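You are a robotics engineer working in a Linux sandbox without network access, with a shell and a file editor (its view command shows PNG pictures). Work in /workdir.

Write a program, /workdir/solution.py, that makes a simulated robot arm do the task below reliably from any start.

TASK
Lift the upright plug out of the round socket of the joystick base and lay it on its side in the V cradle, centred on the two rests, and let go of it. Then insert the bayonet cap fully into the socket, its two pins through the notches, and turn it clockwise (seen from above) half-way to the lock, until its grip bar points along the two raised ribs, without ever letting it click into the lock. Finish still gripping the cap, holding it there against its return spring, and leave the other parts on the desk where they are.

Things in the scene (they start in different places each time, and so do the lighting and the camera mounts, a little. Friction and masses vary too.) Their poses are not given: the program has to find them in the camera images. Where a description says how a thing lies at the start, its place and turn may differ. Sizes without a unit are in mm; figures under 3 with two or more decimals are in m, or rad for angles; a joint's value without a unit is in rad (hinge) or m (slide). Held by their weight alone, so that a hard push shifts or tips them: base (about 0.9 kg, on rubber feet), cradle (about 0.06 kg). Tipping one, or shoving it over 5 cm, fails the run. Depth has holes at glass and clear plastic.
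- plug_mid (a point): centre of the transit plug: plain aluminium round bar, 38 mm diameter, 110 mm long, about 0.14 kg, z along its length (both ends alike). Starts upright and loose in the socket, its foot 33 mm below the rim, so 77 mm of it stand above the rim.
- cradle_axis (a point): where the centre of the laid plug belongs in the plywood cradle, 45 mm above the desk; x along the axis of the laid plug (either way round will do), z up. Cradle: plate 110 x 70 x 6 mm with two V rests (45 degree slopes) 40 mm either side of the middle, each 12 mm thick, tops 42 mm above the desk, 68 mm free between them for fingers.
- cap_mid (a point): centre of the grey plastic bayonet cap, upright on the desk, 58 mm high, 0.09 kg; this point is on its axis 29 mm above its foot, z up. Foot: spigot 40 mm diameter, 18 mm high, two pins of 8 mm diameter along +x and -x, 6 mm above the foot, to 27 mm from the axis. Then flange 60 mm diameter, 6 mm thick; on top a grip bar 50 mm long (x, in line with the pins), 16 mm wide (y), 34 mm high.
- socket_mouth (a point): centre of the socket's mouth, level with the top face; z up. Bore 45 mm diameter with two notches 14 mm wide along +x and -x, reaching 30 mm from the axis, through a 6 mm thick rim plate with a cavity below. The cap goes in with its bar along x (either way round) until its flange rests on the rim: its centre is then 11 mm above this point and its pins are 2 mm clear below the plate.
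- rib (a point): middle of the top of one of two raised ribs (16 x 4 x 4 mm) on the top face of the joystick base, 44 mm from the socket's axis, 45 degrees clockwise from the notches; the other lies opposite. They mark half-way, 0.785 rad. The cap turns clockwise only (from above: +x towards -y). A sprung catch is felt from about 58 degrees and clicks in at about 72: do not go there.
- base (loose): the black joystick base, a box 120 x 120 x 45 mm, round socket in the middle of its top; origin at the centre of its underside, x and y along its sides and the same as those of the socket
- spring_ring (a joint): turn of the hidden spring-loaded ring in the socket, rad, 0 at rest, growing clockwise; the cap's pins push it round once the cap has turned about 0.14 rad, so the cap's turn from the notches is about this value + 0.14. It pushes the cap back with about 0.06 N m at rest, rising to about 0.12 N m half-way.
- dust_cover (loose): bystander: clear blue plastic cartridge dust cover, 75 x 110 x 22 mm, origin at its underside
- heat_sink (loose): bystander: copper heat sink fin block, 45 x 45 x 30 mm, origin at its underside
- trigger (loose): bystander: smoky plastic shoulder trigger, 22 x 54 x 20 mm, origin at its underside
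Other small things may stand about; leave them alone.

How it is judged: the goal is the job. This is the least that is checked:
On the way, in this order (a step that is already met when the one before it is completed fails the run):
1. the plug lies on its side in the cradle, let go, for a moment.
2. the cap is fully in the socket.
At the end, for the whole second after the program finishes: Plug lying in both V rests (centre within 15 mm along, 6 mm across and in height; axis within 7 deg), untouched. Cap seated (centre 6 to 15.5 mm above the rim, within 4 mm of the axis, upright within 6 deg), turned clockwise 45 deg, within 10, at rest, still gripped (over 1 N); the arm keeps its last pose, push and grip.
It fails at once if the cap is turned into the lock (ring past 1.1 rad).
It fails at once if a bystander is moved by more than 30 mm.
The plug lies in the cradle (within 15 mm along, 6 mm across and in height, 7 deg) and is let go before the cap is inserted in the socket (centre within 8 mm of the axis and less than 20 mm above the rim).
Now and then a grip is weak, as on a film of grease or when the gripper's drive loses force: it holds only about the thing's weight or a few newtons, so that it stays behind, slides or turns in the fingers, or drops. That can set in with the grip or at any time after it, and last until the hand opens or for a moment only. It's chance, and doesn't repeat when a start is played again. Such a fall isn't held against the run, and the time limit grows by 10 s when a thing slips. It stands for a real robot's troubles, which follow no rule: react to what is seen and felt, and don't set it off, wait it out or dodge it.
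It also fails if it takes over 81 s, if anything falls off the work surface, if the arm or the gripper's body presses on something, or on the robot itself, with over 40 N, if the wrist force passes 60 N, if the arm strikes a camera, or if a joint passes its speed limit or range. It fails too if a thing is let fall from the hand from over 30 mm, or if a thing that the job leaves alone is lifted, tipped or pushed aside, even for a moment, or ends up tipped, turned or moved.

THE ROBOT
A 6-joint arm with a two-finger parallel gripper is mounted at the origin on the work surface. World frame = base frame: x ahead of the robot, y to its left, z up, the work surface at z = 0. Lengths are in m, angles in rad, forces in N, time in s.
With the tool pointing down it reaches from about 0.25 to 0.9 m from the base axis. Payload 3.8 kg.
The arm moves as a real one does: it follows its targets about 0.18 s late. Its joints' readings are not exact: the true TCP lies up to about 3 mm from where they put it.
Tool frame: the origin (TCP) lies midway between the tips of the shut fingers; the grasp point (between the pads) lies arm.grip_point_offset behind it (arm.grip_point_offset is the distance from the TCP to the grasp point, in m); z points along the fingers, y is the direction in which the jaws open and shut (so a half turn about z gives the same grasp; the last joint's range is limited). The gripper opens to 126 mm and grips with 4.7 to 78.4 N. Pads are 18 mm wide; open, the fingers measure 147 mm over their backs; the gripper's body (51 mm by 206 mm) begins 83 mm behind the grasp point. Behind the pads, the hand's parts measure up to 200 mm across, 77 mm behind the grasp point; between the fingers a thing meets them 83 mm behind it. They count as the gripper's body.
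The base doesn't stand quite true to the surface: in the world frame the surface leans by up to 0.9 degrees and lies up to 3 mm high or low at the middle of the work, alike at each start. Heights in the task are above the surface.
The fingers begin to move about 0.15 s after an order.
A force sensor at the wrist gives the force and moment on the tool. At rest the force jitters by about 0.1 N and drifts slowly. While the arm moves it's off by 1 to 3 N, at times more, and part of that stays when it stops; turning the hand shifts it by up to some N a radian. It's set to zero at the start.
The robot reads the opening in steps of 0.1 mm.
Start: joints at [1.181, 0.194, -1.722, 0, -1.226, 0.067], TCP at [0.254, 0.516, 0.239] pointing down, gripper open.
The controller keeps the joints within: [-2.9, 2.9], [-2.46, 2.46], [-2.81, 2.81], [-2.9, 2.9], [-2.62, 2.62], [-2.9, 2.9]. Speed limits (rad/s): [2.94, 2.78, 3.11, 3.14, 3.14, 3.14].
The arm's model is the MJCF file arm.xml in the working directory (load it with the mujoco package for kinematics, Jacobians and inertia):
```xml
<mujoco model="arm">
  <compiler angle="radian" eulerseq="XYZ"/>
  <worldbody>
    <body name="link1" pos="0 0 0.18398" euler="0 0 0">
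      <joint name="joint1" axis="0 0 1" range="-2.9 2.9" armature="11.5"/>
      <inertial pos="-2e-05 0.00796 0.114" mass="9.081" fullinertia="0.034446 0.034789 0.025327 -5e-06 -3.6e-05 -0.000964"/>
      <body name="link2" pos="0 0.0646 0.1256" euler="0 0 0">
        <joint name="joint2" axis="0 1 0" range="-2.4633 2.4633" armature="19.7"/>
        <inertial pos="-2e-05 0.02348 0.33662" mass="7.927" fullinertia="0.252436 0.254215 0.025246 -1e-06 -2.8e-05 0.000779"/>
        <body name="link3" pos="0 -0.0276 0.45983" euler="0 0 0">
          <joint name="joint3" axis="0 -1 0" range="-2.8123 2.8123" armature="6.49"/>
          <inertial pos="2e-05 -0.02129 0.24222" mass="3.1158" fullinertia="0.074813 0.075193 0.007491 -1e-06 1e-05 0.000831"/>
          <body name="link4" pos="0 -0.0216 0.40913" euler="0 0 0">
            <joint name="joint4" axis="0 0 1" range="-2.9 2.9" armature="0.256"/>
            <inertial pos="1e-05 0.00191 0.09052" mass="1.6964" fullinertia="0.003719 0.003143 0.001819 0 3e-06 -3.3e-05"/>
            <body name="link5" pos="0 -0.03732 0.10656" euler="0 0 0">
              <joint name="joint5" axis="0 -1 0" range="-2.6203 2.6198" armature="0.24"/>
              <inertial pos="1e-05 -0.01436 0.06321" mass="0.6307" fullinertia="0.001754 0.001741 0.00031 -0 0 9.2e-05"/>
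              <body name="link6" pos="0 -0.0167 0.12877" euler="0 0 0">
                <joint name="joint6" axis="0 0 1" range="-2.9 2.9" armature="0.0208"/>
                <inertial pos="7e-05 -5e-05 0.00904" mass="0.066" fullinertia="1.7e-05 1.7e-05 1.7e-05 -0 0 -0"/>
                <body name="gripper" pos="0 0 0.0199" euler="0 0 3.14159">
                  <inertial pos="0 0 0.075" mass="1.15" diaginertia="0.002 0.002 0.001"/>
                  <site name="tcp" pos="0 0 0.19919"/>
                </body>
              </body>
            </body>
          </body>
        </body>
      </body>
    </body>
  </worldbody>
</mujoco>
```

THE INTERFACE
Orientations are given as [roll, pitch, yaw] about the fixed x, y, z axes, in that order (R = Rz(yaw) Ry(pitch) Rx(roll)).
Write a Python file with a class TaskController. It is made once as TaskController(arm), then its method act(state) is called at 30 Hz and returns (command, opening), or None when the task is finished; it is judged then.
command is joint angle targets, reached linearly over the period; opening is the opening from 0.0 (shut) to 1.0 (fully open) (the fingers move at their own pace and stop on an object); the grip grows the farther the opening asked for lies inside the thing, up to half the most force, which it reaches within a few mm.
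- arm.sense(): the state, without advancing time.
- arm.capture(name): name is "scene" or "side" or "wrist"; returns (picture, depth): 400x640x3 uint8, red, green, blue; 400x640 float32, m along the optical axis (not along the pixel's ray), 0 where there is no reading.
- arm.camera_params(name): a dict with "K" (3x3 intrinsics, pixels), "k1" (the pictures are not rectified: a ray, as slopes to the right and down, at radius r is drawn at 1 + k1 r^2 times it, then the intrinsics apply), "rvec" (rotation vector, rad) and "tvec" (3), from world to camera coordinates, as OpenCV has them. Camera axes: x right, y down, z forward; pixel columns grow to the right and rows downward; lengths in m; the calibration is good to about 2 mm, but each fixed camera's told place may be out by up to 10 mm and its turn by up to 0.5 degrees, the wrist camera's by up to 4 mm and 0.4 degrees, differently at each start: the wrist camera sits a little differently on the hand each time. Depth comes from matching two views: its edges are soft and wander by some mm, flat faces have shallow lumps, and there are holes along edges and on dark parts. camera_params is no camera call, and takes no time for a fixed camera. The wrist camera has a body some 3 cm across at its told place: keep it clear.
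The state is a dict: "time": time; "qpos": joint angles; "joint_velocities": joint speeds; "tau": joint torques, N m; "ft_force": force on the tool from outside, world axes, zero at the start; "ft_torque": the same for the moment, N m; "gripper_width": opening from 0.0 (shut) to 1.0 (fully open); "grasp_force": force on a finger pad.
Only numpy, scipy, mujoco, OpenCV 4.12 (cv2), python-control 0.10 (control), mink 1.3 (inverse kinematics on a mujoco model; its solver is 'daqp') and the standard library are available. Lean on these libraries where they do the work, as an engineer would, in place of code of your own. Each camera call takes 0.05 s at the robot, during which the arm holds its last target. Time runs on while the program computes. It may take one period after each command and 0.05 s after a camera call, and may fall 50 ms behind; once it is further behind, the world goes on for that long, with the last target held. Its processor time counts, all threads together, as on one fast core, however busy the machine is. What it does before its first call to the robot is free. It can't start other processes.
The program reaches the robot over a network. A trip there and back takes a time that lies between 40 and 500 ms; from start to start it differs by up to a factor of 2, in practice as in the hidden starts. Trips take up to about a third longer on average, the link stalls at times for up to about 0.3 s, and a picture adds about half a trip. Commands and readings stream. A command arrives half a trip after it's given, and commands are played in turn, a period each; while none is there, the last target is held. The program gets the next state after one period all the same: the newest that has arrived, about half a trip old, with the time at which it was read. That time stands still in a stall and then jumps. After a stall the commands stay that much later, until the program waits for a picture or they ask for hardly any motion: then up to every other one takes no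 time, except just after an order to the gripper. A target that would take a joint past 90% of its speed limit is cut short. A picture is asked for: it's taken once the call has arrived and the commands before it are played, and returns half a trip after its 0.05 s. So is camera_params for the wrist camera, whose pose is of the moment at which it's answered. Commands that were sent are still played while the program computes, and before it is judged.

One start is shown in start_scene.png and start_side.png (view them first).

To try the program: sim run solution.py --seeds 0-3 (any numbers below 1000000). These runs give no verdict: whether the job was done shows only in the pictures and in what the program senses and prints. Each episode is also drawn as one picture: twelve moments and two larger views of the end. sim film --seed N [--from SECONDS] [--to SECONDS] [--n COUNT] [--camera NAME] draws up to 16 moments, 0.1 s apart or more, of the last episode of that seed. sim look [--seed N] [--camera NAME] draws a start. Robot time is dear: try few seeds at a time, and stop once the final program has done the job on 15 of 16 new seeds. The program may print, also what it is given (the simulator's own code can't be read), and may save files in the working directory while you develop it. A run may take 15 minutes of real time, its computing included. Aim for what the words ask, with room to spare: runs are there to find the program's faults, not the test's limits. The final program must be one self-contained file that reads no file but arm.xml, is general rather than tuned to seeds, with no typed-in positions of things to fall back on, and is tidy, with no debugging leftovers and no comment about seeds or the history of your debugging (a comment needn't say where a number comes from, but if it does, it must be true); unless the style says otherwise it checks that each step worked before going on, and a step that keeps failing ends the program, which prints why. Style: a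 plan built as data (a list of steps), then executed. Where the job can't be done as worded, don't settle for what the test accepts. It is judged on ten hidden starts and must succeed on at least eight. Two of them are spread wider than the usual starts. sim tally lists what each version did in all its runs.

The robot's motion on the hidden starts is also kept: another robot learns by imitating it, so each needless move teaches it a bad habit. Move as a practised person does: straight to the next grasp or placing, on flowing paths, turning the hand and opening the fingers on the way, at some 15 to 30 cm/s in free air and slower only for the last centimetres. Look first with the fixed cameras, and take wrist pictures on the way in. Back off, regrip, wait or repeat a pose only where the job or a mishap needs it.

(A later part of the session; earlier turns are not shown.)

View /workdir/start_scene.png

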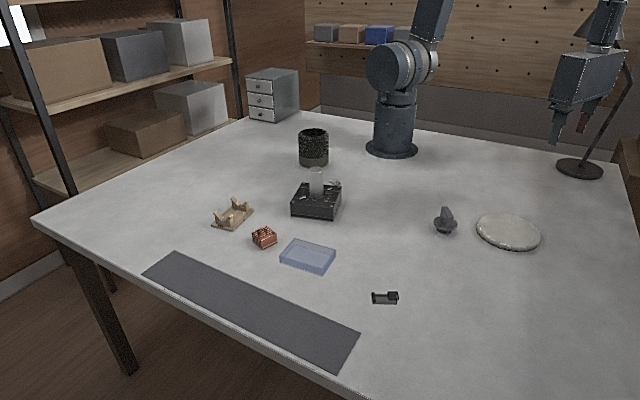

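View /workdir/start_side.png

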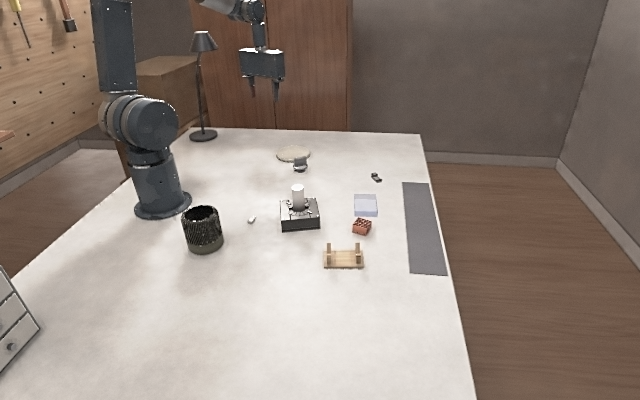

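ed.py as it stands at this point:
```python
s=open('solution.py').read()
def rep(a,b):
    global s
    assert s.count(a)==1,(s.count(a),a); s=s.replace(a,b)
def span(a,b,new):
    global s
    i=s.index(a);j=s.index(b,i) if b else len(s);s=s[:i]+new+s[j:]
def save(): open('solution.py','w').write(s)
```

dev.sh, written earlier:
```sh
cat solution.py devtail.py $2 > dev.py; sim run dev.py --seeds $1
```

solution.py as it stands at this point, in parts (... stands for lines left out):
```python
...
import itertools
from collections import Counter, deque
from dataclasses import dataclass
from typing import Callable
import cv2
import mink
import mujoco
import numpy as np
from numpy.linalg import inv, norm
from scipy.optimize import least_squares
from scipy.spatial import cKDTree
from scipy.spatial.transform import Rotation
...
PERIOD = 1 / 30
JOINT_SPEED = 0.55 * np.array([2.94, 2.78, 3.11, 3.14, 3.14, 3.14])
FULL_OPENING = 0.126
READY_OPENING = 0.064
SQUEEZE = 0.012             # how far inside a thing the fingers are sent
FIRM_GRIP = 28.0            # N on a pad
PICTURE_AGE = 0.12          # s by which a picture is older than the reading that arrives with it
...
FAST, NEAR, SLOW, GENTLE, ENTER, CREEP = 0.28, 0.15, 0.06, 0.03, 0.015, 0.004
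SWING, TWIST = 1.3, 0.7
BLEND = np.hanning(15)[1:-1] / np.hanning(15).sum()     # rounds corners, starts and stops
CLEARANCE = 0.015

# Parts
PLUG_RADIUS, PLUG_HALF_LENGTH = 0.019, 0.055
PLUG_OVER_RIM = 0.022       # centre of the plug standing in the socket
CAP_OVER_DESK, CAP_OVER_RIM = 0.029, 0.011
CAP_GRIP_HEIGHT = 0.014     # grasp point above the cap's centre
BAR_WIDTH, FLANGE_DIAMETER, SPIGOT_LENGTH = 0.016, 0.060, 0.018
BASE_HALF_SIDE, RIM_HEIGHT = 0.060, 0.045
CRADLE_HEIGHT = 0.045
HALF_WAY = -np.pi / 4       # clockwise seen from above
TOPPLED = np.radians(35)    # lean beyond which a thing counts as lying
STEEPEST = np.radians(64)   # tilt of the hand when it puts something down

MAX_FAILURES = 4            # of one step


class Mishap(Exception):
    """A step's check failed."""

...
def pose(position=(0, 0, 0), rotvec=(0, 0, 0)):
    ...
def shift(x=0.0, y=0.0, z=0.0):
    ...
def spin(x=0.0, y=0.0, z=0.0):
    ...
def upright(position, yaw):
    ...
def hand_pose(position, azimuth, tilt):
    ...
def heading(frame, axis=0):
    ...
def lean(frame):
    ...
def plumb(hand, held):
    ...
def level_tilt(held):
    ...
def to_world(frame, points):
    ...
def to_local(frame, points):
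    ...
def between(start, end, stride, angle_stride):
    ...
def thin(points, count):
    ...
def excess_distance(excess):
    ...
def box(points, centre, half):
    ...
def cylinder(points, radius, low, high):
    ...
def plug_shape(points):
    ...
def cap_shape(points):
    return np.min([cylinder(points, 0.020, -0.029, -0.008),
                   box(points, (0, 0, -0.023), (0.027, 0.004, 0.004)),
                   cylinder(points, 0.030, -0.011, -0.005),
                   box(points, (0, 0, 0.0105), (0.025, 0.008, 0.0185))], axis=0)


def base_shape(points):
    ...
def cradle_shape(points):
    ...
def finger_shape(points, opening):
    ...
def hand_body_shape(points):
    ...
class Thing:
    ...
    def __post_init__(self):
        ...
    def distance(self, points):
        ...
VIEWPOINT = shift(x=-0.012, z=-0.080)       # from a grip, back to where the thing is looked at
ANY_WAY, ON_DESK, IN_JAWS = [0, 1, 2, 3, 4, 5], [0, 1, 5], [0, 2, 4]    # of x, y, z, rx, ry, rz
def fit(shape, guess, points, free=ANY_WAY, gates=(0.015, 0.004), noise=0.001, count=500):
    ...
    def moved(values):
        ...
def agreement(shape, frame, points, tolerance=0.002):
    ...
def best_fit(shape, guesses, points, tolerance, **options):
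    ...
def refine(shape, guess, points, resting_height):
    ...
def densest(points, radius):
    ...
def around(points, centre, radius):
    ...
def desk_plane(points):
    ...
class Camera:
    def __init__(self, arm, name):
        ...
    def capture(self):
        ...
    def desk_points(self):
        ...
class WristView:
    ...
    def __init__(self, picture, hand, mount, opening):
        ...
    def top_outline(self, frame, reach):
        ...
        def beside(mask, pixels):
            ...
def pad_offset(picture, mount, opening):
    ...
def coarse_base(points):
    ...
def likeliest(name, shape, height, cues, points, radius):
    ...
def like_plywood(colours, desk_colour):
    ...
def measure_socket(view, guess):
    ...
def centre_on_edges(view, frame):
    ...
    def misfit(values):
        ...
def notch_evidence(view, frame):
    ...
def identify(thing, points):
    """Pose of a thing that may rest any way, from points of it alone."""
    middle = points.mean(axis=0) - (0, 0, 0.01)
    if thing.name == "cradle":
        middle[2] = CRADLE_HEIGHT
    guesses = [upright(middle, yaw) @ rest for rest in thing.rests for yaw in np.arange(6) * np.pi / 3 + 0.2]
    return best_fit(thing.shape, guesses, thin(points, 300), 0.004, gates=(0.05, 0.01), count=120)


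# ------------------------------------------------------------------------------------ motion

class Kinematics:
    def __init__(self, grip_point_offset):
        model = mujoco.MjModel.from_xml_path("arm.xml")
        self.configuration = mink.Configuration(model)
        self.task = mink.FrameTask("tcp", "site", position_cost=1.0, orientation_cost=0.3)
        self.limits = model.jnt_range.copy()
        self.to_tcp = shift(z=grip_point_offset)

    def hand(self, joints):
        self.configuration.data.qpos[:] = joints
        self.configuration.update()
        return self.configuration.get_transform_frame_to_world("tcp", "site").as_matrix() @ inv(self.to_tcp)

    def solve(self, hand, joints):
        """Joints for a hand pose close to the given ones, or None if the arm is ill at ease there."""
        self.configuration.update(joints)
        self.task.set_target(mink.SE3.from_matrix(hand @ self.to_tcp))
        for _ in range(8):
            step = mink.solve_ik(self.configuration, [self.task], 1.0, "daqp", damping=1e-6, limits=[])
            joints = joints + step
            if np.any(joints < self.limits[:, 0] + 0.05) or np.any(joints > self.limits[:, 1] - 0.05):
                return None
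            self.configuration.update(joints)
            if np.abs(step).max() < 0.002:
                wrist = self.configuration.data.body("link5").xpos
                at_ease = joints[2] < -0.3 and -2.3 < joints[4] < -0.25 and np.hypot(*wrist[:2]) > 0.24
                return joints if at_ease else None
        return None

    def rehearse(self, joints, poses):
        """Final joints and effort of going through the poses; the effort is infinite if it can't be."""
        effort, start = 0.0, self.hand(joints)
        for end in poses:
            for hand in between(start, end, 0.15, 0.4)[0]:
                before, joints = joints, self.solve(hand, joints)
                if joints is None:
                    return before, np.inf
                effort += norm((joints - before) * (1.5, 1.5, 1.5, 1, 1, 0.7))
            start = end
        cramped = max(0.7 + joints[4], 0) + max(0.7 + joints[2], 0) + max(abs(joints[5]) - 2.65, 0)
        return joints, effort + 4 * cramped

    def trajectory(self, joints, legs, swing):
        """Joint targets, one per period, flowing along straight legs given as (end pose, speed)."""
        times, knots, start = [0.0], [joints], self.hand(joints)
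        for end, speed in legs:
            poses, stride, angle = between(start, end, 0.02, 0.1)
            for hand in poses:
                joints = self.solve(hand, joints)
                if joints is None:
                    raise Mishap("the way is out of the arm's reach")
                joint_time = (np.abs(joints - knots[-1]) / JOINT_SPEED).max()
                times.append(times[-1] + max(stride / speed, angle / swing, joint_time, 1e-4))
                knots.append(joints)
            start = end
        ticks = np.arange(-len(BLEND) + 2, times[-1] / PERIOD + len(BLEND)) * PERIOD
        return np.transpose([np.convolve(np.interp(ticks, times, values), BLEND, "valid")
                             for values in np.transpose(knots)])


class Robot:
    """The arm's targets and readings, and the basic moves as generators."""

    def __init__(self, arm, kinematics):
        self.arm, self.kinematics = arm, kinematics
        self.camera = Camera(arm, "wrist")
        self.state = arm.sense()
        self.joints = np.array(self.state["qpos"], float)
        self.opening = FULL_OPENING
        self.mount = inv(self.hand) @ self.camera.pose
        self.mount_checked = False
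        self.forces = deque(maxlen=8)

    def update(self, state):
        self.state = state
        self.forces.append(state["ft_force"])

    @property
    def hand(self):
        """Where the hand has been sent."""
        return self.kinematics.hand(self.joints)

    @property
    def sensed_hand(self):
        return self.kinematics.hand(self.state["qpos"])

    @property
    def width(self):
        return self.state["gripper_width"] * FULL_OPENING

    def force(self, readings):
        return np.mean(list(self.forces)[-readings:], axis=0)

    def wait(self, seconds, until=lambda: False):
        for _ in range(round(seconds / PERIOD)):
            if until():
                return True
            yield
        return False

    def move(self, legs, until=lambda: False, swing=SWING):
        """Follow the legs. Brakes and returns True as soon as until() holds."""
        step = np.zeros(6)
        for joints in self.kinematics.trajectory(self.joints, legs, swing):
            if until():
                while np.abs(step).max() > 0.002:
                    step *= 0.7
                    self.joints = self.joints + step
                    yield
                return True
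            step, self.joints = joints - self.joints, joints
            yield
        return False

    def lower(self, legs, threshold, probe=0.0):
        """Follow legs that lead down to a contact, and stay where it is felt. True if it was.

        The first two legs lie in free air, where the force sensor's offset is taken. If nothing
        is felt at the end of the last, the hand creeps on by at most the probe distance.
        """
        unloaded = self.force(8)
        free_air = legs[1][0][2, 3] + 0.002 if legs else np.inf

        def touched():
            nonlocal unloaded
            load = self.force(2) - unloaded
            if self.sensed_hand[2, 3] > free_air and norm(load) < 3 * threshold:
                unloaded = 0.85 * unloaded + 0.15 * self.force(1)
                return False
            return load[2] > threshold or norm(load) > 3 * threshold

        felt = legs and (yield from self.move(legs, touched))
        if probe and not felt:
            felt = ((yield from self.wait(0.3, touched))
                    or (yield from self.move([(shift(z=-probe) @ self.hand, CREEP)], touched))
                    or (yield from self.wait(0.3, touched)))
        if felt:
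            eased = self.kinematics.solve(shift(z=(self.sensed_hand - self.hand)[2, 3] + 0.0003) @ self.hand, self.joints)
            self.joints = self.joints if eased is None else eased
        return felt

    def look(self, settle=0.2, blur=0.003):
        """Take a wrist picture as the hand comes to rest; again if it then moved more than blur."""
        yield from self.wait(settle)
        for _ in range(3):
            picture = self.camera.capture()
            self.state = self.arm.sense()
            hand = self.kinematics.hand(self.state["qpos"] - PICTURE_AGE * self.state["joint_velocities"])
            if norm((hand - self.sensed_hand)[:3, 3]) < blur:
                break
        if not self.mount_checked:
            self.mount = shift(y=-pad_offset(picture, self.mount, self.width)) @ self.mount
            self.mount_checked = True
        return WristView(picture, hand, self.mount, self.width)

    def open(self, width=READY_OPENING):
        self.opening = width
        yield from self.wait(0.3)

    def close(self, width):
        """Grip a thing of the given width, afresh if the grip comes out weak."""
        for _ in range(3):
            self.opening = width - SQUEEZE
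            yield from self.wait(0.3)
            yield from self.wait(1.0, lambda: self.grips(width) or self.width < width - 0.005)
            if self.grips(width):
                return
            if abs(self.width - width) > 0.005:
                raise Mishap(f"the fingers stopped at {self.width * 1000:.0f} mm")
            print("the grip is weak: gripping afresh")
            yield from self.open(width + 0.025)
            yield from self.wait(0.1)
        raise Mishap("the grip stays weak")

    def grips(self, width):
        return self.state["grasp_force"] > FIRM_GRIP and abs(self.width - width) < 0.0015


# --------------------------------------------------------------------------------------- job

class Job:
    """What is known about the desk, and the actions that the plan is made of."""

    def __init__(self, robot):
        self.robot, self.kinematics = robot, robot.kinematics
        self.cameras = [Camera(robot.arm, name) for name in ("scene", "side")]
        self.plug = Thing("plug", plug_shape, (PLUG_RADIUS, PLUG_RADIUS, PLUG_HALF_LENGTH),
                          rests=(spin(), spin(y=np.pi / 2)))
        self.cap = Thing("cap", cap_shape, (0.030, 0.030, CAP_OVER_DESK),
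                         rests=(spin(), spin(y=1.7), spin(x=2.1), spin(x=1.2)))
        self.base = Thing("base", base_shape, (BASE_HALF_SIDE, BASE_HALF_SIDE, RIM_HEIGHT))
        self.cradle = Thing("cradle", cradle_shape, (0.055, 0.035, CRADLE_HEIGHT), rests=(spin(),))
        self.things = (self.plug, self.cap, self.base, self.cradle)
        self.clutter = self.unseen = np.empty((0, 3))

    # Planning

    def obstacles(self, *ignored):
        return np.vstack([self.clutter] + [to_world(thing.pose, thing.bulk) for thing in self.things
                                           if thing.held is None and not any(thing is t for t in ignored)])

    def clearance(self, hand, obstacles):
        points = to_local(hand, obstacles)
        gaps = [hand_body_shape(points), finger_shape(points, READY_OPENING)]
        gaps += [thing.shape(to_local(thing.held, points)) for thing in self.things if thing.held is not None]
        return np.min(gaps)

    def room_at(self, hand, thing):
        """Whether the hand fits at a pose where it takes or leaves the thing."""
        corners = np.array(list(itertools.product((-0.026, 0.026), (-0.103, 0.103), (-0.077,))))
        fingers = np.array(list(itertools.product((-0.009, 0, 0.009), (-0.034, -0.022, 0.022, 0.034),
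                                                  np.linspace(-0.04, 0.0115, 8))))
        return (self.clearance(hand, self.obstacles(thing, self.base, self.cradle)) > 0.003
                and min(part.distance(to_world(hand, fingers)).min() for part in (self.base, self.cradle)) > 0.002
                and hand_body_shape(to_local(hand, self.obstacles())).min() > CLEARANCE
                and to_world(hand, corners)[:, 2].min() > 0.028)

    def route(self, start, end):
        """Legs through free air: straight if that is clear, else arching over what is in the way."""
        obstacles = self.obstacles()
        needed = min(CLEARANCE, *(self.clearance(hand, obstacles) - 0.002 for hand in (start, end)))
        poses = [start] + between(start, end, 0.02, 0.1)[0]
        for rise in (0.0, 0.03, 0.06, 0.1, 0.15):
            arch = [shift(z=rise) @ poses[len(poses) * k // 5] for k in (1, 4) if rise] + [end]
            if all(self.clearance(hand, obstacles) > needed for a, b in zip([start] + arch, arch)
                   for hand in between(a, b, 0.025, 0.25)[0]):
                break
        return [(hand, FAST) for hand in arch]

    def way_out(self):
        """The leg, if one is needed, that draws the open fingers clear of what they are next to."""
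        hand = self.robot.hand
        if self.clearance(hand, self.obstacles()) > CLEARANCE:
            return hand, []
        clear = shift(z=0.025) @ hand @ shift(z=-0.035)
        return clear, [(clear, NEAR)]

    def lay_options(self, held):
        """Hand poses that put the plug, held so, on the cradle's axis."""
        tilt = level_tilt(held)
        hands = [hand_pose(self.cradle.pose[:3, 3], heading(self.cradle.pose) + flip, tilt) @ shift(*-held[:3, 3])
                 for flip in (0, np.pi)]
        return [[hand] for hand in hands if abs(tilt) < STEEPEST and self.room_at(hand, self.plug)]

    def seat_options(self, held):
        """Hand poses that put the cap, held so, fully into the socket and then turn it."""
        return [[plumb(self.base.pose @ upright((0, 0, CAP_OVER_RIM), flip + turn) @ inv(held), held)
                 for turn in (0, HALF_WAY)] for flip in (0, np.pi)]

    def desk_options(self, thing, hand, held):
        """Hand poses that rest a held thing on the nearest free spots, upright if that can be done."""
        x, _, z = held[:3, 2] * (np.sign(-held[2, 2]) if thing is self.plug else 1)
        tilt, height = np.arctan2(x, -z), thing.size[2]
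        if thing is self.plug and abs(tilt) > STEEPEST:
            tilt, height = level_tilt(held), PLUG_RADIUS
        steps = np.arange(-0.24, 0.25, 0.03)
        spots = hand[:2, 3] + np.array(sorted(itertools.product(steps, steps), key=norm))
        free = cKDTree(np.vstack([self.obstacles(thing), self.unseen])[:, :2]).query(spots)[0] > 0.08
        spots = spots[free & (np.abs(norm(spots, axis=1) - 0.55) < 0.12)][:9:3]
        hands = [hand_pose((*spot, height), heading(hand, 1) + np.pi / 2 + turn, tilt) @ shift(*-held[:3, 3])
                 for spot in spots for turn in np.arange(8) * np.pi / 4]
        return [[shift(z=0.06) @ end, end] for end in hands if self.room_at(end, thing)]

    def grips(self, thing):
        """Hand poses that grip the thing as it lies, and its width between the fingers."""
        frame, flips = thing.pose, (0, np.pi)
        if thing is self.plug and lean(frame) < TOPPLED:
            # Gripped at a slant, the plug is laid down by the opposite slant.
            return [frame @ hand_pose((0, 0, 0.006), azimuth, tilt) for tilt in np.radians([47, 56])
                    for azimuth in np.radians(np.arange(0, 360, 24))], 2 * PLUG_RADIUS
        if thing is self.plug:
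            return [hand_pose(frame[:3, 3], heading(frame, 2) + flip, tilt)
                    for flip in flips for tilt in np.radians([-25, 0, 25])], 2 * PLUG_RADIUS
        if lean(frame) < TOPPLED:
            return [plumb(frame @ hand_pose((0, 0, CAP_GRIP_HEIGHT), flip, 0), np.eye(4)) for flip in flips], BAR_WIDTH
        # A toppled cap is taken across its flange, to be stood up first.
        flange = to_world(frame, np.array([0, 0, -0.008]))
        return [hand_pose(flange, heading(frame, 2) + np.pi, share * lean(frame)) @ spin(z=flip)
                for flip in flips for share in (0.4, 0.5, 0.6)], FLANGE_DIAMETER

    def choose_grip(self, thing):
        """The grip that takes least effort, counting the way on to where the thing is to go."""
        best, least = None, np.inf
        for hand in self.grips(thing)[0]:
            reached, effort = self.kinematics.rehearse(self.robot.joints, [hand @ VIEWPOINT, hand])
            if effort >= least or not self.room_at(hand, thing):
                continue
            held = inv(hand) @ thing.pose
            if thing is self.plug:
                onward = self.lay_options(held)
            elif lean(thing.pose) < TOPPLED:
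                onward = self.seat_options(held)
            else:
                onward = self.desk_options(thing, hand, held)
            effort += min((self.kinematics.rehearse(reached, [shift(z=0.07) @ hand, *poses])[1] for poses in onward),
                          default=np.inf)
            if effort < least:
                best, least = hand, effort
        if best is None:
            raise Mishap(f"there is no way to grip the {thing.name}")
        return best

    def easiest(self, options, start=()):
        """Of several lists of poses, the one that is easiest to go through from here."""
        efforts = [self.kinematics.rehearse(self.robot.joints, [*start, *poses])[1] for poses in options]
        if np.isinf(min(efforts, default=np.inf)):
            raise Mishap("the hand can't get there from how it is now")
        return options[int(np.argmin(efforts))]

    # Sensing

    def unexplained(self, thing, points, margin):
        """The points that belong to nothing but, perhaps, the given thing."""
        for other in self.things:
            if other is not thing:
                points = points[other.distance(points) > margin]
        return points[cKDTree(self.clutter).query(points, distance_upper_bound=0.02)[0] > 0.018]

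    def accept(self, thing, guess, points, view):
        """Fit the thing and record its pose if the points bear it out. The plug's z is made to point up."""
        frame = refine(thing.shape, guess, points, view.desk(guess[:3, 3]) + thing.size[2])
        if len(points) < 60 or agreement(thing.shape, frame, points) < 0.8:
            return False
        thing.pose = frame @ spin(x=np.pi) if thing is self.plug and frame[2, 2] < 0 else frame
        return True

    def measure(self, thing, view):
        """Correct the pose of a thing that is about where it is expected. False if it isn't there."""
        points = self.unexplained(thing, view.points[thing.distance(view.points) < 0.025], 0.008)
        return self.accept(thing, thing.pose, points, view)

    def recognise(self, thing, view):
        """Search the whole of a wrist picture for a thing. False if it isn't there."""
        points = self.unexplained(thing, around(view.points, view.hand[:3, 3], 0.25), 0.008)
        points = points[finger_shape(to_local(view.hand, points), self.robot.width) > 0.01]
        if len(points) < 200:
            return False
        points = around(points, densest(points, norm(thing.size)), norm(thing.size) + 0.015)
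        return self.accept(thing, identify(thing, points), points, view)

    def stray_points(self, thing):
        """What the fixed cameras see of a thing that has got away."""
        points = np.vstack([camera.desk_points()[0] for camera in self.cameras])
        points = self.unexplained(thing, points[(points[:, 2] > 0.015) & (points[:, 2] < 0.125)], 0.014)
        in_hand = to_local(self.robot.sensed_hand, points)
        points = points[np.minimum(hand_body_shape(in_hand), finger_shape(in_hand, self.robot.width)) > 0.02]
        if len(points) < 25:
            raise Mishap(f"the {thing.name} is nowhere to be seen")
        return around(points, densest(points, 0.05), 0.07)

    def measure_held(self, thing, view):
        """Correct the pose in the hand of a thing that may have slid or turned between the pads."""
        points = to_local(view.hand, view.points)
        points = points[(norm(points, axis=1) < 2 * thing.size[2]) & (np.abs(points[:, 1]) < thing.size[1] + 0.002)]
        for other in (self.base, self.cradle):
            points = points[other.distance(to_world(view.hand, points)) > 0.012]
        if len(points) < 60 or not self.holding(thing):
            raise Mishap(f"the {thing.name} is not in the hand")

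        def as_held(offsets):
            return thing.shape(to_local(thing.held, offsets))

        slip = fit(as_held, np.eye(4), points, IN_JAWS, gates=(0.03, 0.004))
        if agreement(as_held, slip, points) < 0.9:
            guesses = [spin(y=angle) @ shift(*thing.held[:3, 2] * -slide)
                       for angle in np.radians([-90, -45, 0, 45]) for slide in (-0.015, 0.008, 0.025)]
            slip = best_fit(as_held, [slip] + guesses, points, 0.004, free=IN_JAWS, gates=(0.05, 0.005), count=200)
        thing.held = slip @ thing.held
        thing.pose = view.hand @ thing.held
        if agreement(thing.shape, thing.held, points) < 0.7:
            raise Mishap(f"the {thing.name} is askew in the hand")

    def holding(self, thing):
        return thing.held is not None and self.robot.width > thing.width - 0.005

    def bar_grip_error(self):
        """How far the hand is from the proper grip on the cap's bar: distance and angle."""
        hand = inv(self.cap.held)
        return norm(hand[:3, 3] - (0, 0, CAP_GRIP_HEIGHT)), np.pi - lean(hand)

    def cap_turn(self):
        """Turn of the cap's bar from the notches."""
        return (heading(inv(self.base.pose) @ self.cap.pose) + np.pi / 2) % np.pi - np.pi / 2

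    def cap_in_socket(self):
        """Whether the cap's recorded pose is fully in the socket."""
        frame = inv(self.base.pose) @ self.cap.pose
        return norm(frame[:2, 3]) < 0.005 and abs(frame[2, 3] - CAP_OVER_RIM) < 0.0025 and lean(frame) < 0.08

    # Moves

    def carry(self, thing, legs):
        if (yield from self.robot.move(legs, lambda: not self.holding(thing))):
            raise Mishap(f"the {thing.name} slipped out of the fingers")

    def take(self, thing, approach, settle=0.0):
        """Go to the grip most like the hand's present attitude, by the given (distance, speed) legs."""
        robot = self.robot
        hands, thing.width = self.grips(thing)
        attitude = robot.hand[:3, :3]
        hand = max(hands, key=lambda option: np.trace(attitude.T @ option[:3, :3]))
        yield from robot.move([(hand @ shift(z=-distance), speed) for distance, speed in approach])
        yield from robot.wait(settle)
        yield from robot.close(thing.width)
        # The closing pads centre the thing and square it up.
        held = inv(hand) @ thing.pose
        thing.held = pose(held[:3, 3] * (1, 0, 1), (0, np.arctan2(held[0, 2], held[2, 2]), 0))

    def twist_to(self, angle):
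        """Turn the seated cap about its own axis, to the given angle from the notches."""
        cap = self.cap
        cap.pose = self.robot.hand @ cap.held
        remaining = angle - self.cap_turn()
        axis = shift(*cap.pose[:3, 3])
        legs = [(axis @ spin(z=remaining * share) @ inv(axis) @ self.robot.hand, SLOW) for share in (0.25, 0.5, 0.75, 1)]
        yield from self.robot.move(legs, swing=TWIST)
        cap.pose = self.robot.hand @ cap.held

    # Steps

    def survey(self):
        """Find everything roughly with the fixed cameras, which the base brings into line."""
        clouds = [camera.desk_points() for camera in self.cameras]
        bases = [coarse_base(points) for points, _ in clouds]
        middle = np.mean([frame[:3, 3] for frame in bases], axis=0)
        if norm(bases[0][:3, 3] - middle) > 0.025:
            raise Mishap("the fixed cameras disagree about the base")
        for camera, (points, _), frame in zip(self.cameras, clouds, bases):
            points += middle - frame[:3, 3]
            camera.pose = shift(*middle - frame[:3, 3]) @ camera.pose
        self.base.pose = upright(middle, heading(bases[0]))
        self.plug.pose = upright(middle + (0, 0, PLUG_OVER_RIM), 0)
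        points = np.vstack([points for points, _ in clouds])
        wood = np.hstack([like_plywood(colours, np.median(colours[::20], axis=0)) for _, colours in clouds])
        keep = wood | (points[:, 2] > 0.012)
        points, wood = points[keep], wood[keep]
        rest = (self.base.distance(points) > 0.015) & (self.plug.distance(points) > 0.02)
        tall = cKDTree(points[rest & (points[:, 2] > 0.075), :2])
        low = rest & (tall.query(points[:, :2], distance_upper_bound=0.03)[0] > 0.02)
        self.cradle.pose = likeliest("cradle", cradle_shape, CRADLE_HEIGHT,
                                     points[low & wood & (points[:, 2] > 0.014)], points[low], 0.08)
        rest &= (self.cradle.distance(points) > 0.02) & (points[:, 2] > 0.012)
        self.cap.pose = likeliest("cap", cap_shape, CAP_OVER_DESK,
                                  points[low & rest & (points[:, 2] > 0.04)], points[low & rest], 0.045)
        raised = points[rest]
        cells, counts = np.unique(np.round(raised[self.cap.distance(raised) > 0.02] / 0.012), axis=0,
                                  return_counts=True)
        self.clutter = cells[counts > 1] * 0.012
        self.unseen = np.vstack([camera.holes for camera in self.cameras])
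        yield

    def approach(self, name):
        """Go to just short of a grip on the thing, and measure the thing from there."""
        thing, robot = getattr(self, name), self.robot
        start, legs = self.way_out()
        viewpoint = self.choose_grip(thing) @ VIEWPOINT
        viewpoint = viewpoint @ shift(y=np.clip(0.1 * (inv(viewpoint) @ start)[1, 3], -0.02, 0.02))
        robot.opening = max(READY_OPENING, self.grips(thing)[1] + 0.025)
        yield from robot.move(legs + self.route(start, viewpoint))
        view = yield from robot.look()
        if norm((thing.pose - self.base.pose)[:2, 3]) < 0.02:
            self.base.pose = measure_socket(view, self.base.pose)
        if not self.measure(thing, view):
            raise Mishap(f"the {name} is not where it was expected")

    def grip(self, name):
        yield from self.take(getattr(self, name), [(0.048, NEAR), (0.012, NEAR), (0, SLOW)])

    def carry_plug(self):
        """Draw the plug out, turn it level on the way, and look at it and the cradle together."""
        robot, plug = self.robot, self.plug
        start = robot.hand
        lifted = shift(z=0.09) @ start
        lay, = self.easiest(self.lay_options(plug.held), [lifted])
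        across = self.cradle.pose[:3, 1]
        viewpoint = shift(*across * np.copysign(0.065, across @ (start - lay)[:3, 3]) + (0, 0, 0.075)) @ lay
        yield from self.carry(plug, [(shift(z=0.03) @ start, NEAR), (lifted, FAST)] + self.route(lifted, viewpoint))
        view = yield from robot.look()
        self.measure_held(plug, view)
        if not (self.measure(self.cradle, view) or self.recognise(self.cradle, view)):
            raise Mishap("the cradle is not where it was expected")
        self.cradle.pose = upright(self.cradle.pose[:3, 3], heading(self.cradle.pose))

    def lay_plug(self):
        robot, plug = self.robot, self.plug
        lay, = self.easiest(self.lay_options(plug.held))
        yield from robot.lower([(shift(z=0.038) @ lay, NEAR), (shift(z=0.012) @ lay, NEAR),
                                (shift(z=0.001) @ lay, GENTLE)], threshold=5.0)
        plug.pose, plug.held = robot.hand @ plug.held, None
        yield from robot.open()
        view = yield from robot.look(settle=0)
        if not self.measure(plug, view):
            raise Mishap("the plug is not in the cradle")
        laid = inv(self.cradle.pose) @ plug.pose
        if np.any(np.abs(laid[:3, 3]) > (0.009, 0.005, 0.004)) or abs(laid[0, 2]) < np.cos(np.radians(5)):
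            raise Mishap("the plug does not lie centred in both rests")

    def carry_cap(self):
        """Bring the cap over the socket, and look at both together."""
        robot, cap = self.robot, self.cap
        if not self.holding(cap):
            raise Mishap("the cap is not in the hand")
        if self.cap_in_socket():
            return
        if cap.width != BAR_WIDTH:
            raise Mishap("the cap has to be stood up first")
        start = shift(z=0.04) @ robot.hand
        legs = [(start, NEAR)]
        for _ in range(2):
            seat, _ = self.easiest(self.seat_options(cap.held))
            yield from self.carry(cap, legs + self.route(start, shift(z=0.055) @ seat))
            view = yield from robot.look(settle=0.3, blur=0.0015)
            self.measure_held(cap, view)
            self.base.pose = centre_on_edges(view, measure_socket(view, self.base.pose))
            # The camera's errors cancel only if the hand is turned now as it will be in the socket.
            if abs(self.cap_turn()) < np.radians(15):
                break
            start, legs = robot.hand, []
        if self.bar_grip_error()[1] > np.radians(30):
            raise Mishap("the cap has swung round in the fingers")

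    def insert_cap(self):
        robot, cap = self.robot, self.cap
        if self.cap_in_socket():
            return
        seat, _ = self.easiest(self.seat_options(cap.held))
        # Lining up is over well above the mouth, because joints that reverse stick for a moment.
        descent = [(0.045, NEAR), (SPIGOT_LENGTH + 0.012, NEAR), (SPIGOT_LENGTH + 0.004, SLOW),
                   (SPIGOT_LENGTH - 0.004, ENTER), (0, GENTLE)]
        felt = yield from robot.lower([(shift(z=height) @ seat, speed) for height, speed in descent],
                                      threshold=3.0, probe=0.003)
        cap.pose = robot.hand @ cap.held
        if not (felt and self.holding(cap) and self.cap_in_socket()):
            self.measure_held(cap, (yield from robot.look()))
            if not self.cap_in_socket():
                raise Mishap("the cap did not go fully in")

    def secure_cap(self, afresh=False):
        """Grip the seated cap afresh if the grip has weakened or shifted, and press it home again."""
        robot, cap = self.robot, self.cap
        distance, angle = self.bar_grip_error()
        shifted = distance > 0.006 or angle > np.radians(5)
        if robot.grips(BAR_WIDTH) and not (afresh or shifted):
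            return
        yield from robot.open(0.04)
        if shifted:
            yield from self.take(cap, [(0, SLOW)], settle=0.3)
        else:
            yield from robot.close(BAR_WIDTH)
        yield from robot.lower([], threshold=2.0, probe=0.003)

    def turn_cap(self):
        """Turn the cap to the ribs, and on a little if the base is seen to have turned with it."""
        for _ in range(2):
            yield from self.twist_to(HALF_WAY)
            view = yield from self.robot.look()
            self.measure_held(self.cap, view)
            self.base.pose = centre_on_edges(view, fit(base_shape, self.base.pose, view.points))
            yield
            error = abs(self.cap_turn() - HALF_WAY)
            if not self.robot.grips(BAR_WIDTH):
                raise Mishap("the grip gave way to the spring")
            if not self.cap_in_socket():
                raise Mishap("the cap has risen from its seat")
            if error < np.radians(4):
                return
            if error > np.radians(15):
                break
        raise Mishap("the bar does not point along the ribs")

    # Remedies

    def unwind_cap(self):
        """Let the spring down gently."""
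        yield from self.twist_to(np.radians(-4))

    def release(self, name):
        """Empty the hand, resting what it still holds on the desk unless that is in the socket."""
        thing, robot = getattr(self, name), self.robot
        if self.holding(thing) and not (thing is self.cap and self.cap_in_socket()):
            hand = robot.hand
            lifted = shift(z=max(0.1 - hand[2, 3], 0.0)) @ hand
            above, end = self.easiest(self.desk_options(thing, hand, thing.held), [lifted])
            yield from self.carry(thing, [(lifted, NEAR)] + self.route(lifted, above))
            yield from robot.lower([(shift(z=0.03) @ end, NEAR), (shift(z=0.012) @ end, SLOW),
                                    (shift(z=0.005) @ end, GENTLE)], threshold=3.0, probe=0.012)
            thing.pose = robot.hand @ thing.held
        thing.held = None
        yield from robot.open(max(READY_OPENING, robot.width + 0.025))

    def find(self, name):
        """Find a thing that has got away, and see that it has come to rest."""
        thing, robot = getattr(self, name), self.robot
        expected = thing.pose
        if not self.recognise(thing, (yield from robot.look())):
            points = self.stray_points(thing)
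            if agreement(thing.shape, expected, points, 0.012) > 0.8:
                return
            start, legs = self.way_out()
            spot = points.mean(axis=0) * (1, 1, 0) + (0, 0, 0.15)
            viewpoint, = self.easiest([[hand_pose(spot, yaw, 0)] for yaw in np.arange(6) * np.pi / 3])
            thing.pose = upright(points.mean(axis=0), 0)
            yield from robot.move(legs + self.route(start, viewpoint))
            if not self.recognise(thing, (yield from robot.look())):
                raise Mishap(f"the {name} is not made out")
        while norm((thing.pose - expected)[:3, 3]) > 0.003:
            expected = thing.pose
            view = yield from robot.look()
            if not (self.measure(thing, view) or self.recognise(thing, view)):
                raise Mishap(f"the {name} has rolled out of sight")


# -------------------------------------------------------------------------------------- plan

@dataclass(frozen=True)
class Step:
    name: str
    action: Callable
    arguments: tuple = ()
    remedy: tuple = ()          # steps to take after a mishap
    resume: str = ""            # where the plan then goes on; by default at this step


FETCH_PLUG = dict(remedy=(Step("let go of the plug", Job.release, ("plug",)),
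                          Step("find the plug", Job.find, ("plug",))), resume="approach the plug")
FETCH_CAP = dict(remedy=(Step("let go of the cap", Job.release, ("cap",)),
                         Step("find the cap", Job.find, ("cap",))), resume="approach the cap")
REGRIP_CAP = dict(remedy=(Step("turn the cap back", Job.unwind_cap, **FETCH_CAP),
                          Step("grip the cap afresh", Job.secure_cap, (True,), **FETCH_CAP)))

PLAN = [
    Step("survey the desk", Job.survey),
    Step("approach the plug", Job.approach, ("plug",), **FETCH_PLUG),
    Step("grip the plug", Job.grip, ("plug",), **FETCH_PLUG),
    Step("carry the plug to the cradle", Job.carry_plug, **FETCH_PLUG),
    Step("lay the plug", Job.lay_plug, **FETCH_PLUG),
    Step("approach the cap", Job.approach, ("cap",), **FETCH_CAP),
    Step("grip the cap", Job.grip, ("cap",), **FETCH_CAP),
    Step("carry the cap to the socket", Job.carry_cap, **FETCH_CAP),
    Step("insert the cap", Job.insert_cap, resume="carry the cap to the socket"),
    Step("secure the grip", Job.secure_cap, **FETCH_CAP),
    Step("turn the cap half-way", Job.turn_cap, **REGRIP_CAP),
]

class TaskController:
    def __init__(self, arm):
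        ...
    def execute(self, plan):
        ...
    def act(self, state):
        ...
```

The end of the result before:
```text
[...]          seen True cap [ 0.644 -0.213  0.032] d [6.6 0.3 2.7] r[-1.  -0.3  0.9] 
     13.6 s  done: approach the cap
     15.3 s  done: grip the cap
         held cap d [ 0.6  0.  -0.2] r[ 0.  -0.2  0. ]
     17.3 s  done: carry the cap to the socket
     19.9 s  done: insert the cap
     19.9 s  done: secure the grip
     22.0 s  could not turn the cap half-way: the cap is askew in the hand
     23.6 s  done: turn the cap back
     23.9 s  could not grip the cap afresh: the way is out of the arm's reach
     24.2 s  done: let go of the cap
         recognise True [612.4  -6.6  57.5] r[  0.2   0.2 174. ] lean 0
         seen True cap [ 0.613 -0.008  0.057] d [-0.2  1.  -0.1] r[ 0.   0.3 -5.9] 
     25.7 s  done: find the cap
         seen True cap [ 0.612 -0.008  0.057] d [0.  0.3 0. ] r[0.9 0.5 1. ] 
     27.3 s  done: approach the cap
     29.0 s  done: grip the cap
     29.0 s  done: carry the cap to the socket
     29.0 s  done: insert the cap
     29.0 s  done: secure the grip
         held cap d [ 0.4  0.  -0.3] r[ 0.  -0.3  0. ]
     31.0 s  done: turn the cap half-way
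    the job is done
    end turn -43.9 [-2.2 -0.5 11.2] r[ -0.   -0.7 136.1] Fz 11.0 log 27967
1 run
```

```bash
cd /workdir; python - <<'E'
from ed import *
rep('''        thing.held = slip @ thing.held
        thing.pose = view.hand @ thing.held
        if agreement(thing.shape, thing.held, points) < 0.7:
            raise Mishap(f"the {thing.name} is askew in the hand")
''','''        if agreement(as_held, slip, points) < 0.7:
            raise Mishap(f"the {thing.name} is askew in the hand")
        thing.held = slip @ thing.held
        thing.pose = view.hand @ thing.held
''')
rep('''            self.measure_held(self.cap, view)
            self.base.pose = centre_on_edges(view, fit(base_shape, self.base.pose, view.points))
            yield
            error = abs(self.cap_turn() - HALF_WAY)
            if not self.robot.grips(BAR_WIDTH):
                raise Mishap("the grip gave way to the spring")
''','''            if not self.robot.grips(BAR_WIDTH):
                raise Mishap("the grip gave way to the spring")
            self.measure_held(self.cap, view)
            self.base.pose = centre_on_edges(view, fit(base_shape, self.base.pose, view.points))
            error = abs(self.cap_turn() - HALF_WAY)
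''')
rep('''    # Remedies
''','''    def check_hold(self):
        yield from self.robot.wait(0.15)
        if not self.robot.grips(BAR_WIDTH):
            raise Mishap("the grip gave way to the spring")

    # Remedies
''')
rep('''Job.turn_cap, **REGRIP_CAP),
''','''Job.turn_cap, **REGRIP_CAP),
    Step("hold the cap", Job.check_hold, **REGRIP_CAP),
''')
rep('''(True,), **FETCH_CAP)))''','''(True,), **FETCH_CAP)),
                  resume="turn the cap half-way")''')
rep('''            tilt, height = level_tilt(held), PLUG_RADIUS
''','''            tilt, height = level_tilt(held), PLUG_RADIUS
        elif abs(tilt) > STEEPEST:
            left_over = abs(tilt) - STEEPEST
            if left_over > SELF_RIGHTING:
                return []
            tilt, height = np.copysign(STEEPEST, tilt), height * np.cos(left_over) + SPIGOT_RADIUS * np.sin(left_over)
''')
rep("BAR_WIDTH, FLANGE_DIAMETER, SPIGOT_LENGTH = 0.016, 0.060, 0.018","BAR_WIDTH, FLANGE_DIAMETER = 0.016, 0.060\nSPIGOT_RADIUS, SPIGOT_LENGTH = 0.020, 0.018")
rep("cylinder(points, 0.020, -0.029","cylinder(points, SPIGOT_RADIUS, -0.029")
rep("STEEPEST = np.radians(64)   # tilt of the hand when it puts something down\n","STEEPEST = np.radians(62)   # tilt of the hand when it puts something down\nSELF_RIGHTING = np.radians(24)      # lean from which the cap drops back onto its foot\n")
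rep('''share * lean(frame)) @ spin(z=flip)
                for flip in flips for share in (0.4, 0.5, 0.6)]''','''tilt) @ spin(z=flip)
                for flip in flips for tilt in np.radians([39, 48, 57])]''')
rep('''        # The closing pads centre the thing and square it up.
        held = inv(hand) @ thing.pose
        thing.held = pose(held[:3, 3] * (1, 0, 1), (0, np.arctan2(held[0, 2], held[2, 2]), 0))
''','''        thing.held = held = inv(hand) @ thing.pose
        if thing.width != FLANGE_DIAMETER:
            # The closing pads centre the plug or the bar, and square it up.
            thing.held = pose(held[:3, 3] * (1, 0, 1), (0, np.arctan2(held[0, 2], held[2, 2]), 0))
''')
save()
E
for x in "12 f_cdrop.py" "14 f_cdrop.py" "15 f_turn.py" "16 f_pivot.py" "17 f_cins.py"; do sh dev.sh $x | grep -v "socket d\|edges d\|drawn\|printed"; done
```

```text
seed 12: ran (26.37 s, 2.26 s of it while the program computed)
  peaks (forces smoothed over 0.04 s; joint_speed as a share of its limit): {'wrist_N': 6.39, 'joint_speed': 0.55}
      0.7 s  done: survey the desk
         seen True plug [ 0.561 -0.069  0.069] d [10.3 -0.   1.8] r[-0.2 -0.7  0. ] 
      3.9 s  done: approach the plug
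      5.6 s  done: grip the plug
         held plug d [ 0.2  0.  -0.4] r[ 0.  -0.1  0. ]
         seen True cradle [ 0.471 -0.331  0.049] d [9.7 3.3 3.9] r[-0.1 -0.2 -4.3] 
      8.5 s  done: carry the plug to the cradle
         seen True plug [ 0.471 -0.332  0.048] d [-1.7  0.6  0.4] r[-0.1  0.3  0. ] in cradle [ 0.4 -0.6 -0.7]
     10.5 s  done: lay the plug
         seen True cap [0.384 0.281 0.031] d [-9.1 -4.7  1.9] r[-0.3  0.4  3.3] 
     14.1 s  done: approach the cap
     15.9 s  done: grip the cap
     17.8 s  could not carry the cap to the socket: the cap slipped out of the fingers
     18.1 s  done: let go of the cap
         recognise False [384.4 280.7  30.9] r[ -0.6  -0.3 154.7] lean 0
         recognise True [403.1  95.8  24.1] r[112.9 -53.2 -28.4] lean 122
         seen True cap [0.404 0.096 0.024] d [ 0.4 -0.  -0.3] r[0.5 0.5 0.5] 
     21.4 s  done: find the cap
     21.4 s  could not approach the cap: there is no way to grip the cap
     21.7 s  done: let go of the cap
         recognise True [403.2  96.   24.7] r[113.6 -52.9 -27.9] lean 123
     22.2 s  done: find the cap
     22.2 s  could not approach the cap: there is no way to grip the cap
     22.9 s  done: let go of the cap
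         recognise True [403.1  95.7  24.2] r[112.2 -54.1 -27.5] lean 122
     23.4 s  done: find the cap
     23.4 s  could not approach the cap: there is no way to grip the cap
     24.1 s  done: let go of the cap
         recognise True [403.2  95.8  24.3] r[113.1 -53.4 -27.5] lean 123
     24.6 s  done: find the cap
     24.6 s  could not approach the cap: there is no way to grip the cap
    giving up: failed 4 times to approach the cap
    end turn -35.0 [-197.1  118.5  -22. ] r[118.2 -37.9 -19.2] Fz -0.0 log 29102
1 run
seed 14: ran (47.71 s, 2.43 s of it while the program computed)
  peaks (forces smoothed over 0.04 s; joint_speed as a share of its limit): {'wrist_N': 8.18, 'joint_speed': 0.55}
      0.7 s  done: survey the desk
         seen True plug [0.518 0.05  0.063] d [ 4.5  1.6 -3.9] r[-0.1  0.3  0. ] 
      3.9 s  done: approach the plug
      5.5 s  done: grip the plug
         held plug d [-0.6  0.   0.2] r[0.  0.3 0. ]
         seen True cradle [ 0.544 -0.157  0.046] d [ 0.  -0.7  1.4] r[-0.2  0.1 -2.1] 
      8.5 s  done: carry the plug to the cradle
         seen True plug [ 0.544 -0.157  0.046] d [-1.   0.1  0.4] r[ 0.1  0.2 -0. ] in cradle [ 0.4 -0.1 -0. ]
     10.6 s  done: lay the plug
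         seen True cap [0.568 0.271 0.026] d [ 1.7  0.2 -3. ] r[-0.1  0.   4.9] 
     13.3 s  done: approach the cap
     15.1 s  done: grip the cap
     17.1 s  could not carry the cap to the socket: the cap is not in the hand
     17.4 s  done: let go of the cap
         recognise False [568.1 271.1  26. ] r[-0.1  0.  -6.3] lean 0
         recognise True [499.3 214.4  19.6] r[  47.8 -134.9  -73.7] lean 122
         seen True cap [0.5   0.214 0.02 ] d [-0.1 -0.2 -0.1] r[0.1 0.  0. ] 
     21.0 s  done: find the cap
         seen True cap [0.501 0.218 0.018] d [-3.5 -0.   2.7] r[-0.3 -0.8 -0.1] 
     24.0 s  done: approach the cap
     25.5 s  done: grip the cap
     25.5 s  could not carry the cap to the socket: the cap has to be stood up first
     32.5 s  done: let go of the cap
         recognise False [505.  213.   33.1] r[21.3 -1.2 -6.2] lean 21
         recognise True [504.3 229.8  26.1] r[ -0.3   0.2 174.9] lean 0
         seen True cap [0.503 0.229 0.026] d [1.1 0.7 0.3] r[ 0.1  0.  -0.4] 
     36.7 s  done: find the cap
         seen True cap [0.505 0.23  0.026] d [-1.6 -1.2 -0.6] r[-0.4 -0.5  4.5] 
     38.5 s  done: approach the cap
     40.2 s  done: grip the cap
         held cap d [0.9 0.  0.2] r[0.  0.1 0. ]
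     42.1 s  done: carry the cap to the socket
     44.2 s  done: insert the cap
     44.2 s  done: secure the grip
         held cap d [-0.   0.   0.1] r[0.  0.6 0. ]
     46.1 s  done: turn the cap half-way
     46.3 s  done: hold the cap
    the job is done
    end turn -44.5 [ 0.2 -0.4 11.4] r[ -0.2  -0.3 135.5] Fz 6.6 log 29964
1 run
seed 15: ran (28.76 s, 0.43 s of it while the program computed)
  peaks (forces smoothed over 0.04 s; joint_speed as a share of its limit): {'wrist_N': 14.13, 'joint_speed': 0.48}
      0.7 s  done: survey the desk
         seen True plug [ 0.462 -0.023  0.066] d [ 6.3 -1.2 -0.5] r[ 0.4 -0.1  0. ] 
      3.8 s  done: approach the plug
      5.3 s  done: grip the plug
         held plug d [-1.1  0.   0.5] r[0.  0.4 0. ]
         seen True cradle [0.382 0.187 0.045] d [ 3.3 -2.9 -0.1] r[ 0.   0.6 -2.2] 
      8.5 s  done: carry the plug to the cradle
         seen True plug [0.382 0.187 0.044] d [-2.1  0.1  0.3] r[179.9  -0.    0.7] in cradle [ 0.3 -0.1 -1.1]
     10.5 s  done: lay the plug
         seen True cap [ 0.567 -0.257  0.033] d [3.5 0.5 4.1] r[-0.2 -0.2  0.7] 
     13.4 s  done: approach the cap
     15.1 s  done: grip the cap
         held cap d [ 0.3  0.  -0.5] r[ 0.  -0.4  0. ]
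     17.2 s  done: carry the cap to the socket
     19.7 s  done: insert the cap
     19.7 s  done: secure the grip
     21.6 s  could not turn the cap half-way: the grip gave way to the spring
     23.1 s  done: turn the cap back
     25.4 s  done: grip the cap afresh
         held cap d [0.2 0.  0.5] r[0.  0.4 0. ]
     27.2 s  done: turn the cap half-way
     27.4 s  done: hold the cap
    the job is done
    end turn -44.6 [-0.2  0.5 11.3] r[ -0.2  -0.  135.4] Fz 10.9 log 31459
1 run
seed 16: ran (14.31 s, 0.82 s of it while the program computed)
  peaks (forces smoothed over 0.04 s; joint_speed as a share of its limit): {'wrist_N': 4.8, 'joint_speed': 0.47}
      0.8 s  done: survey the desk
         seen True plug [0.643 0.086 0.063] d [ 3.3  6.3 -3.7] r[ 0.1 -0.1 -0. ] 
      4.0 s  done: approach the plug
      5.5 s  done: grip the plug
      8.4 s  could not carry the plug to the cradle: the plug is not in the hand
      8.7 s  done: let go of the plug
         recognise True [648.3 243.   24.7] r[ 88.5  56.4 -91.9] lean 90
         seen True plug [0.647 0.242 0.025] d [-0.2 -0.3  1.4] r[ 0.1 -0.2 -0. ] in cradle [ -5.1  22.4 -20.1]
      9.7 s  done: find the plug
      9.7 s  could not approach the plug: there is no way to grip the plug
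     10.0 s  done: let go of the plug
         recognise True [645.9 238.3  24.6] r[ 89.1  54.1 -90.3] lean 90
         seen True plug [0.646 0.239 0.025] d [-0.2 -0.4 -0.8] r[-0.1 -0.   0. ] in cradle [ -5.9  19.4 -20.1]
     11.1 s  done: find the plug
     11.1 s  could not approach the plug: there is no way to grip the plug
     11.4 s  done: let go of the plug
         recognise True [646.1 239.2  24.7] r[ 89.2  53.7 -89.8] lean 90
     11.9 s  done: find the plug
     11.9 s  could not approach the plug: there is no way to grip the plug
     12.3 s  done: let go of the plug
         recognise True [645.  237.7  24.7] r[ 88.4  56.2 -91.7] lean 90
     12.8 s  done: find the plug
     12.8 s  could not approach the plug: there is no way to grip the plug
    giving up: failed 4 times to approach the plug
    end turn -87.5 [-188.8 -314.7  -14.4] r[  0.4  -0.1 -87.5] Fz 3.4 log 409
1 run
seed 17: stopped at 19.28 s: the force at the wrist passed 60 N (19.28 s, 0.47 s of it while the program computed)
  peaks (forces smoothed over 0.04 s; joint_speed as a share of its limit): {'wrist_N': 63.53, 'joint_speed': 0.55}
      0.6 s  done: survey the desk
         seen True plug [ 0.559 -0.085  0.069] d [-0.1  1.2  2.1] r[-0.1  0.3  0. ] 
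      3.7 s  done: approach the plug
      5.3 s  done: grip the plug
         held plug d [-0.8  0.  -0.2] r[0.  0.2 0. ]
         seen True cradle [ 0.514 -0.218  0.047] d [-5.4 -0.4  1.6] r[0.9 0.  2.3] 
      8.1 s  done: carry the plug to the cradle
         seen True plug [ 0.514 -0.218  0.046] d [-1.6 -0.2  0.6] r[ 0.3  0.1 -0. ] in cradle [-0.6 -0.2 -0.6]
     10.1 s  done: lay the plug
         seen True cap [0.425 0.343 0.028] d [ 4.7  0.4 -0.8] r[-0.6  0.2  1.5] 
     13.3 s  done: approach the cap
     14.9 s  done: grip the cap
         held cap d [-0.1  0.  -0.3] r[ 0. -0.  0.]
     17.7 s  done: carry the cap to the socket
     19.0 s  could not insert the cap: the cap is not in the hand
     19.0 s  could not carry the cap to the socket: the cap is not in the hand
1 run
```

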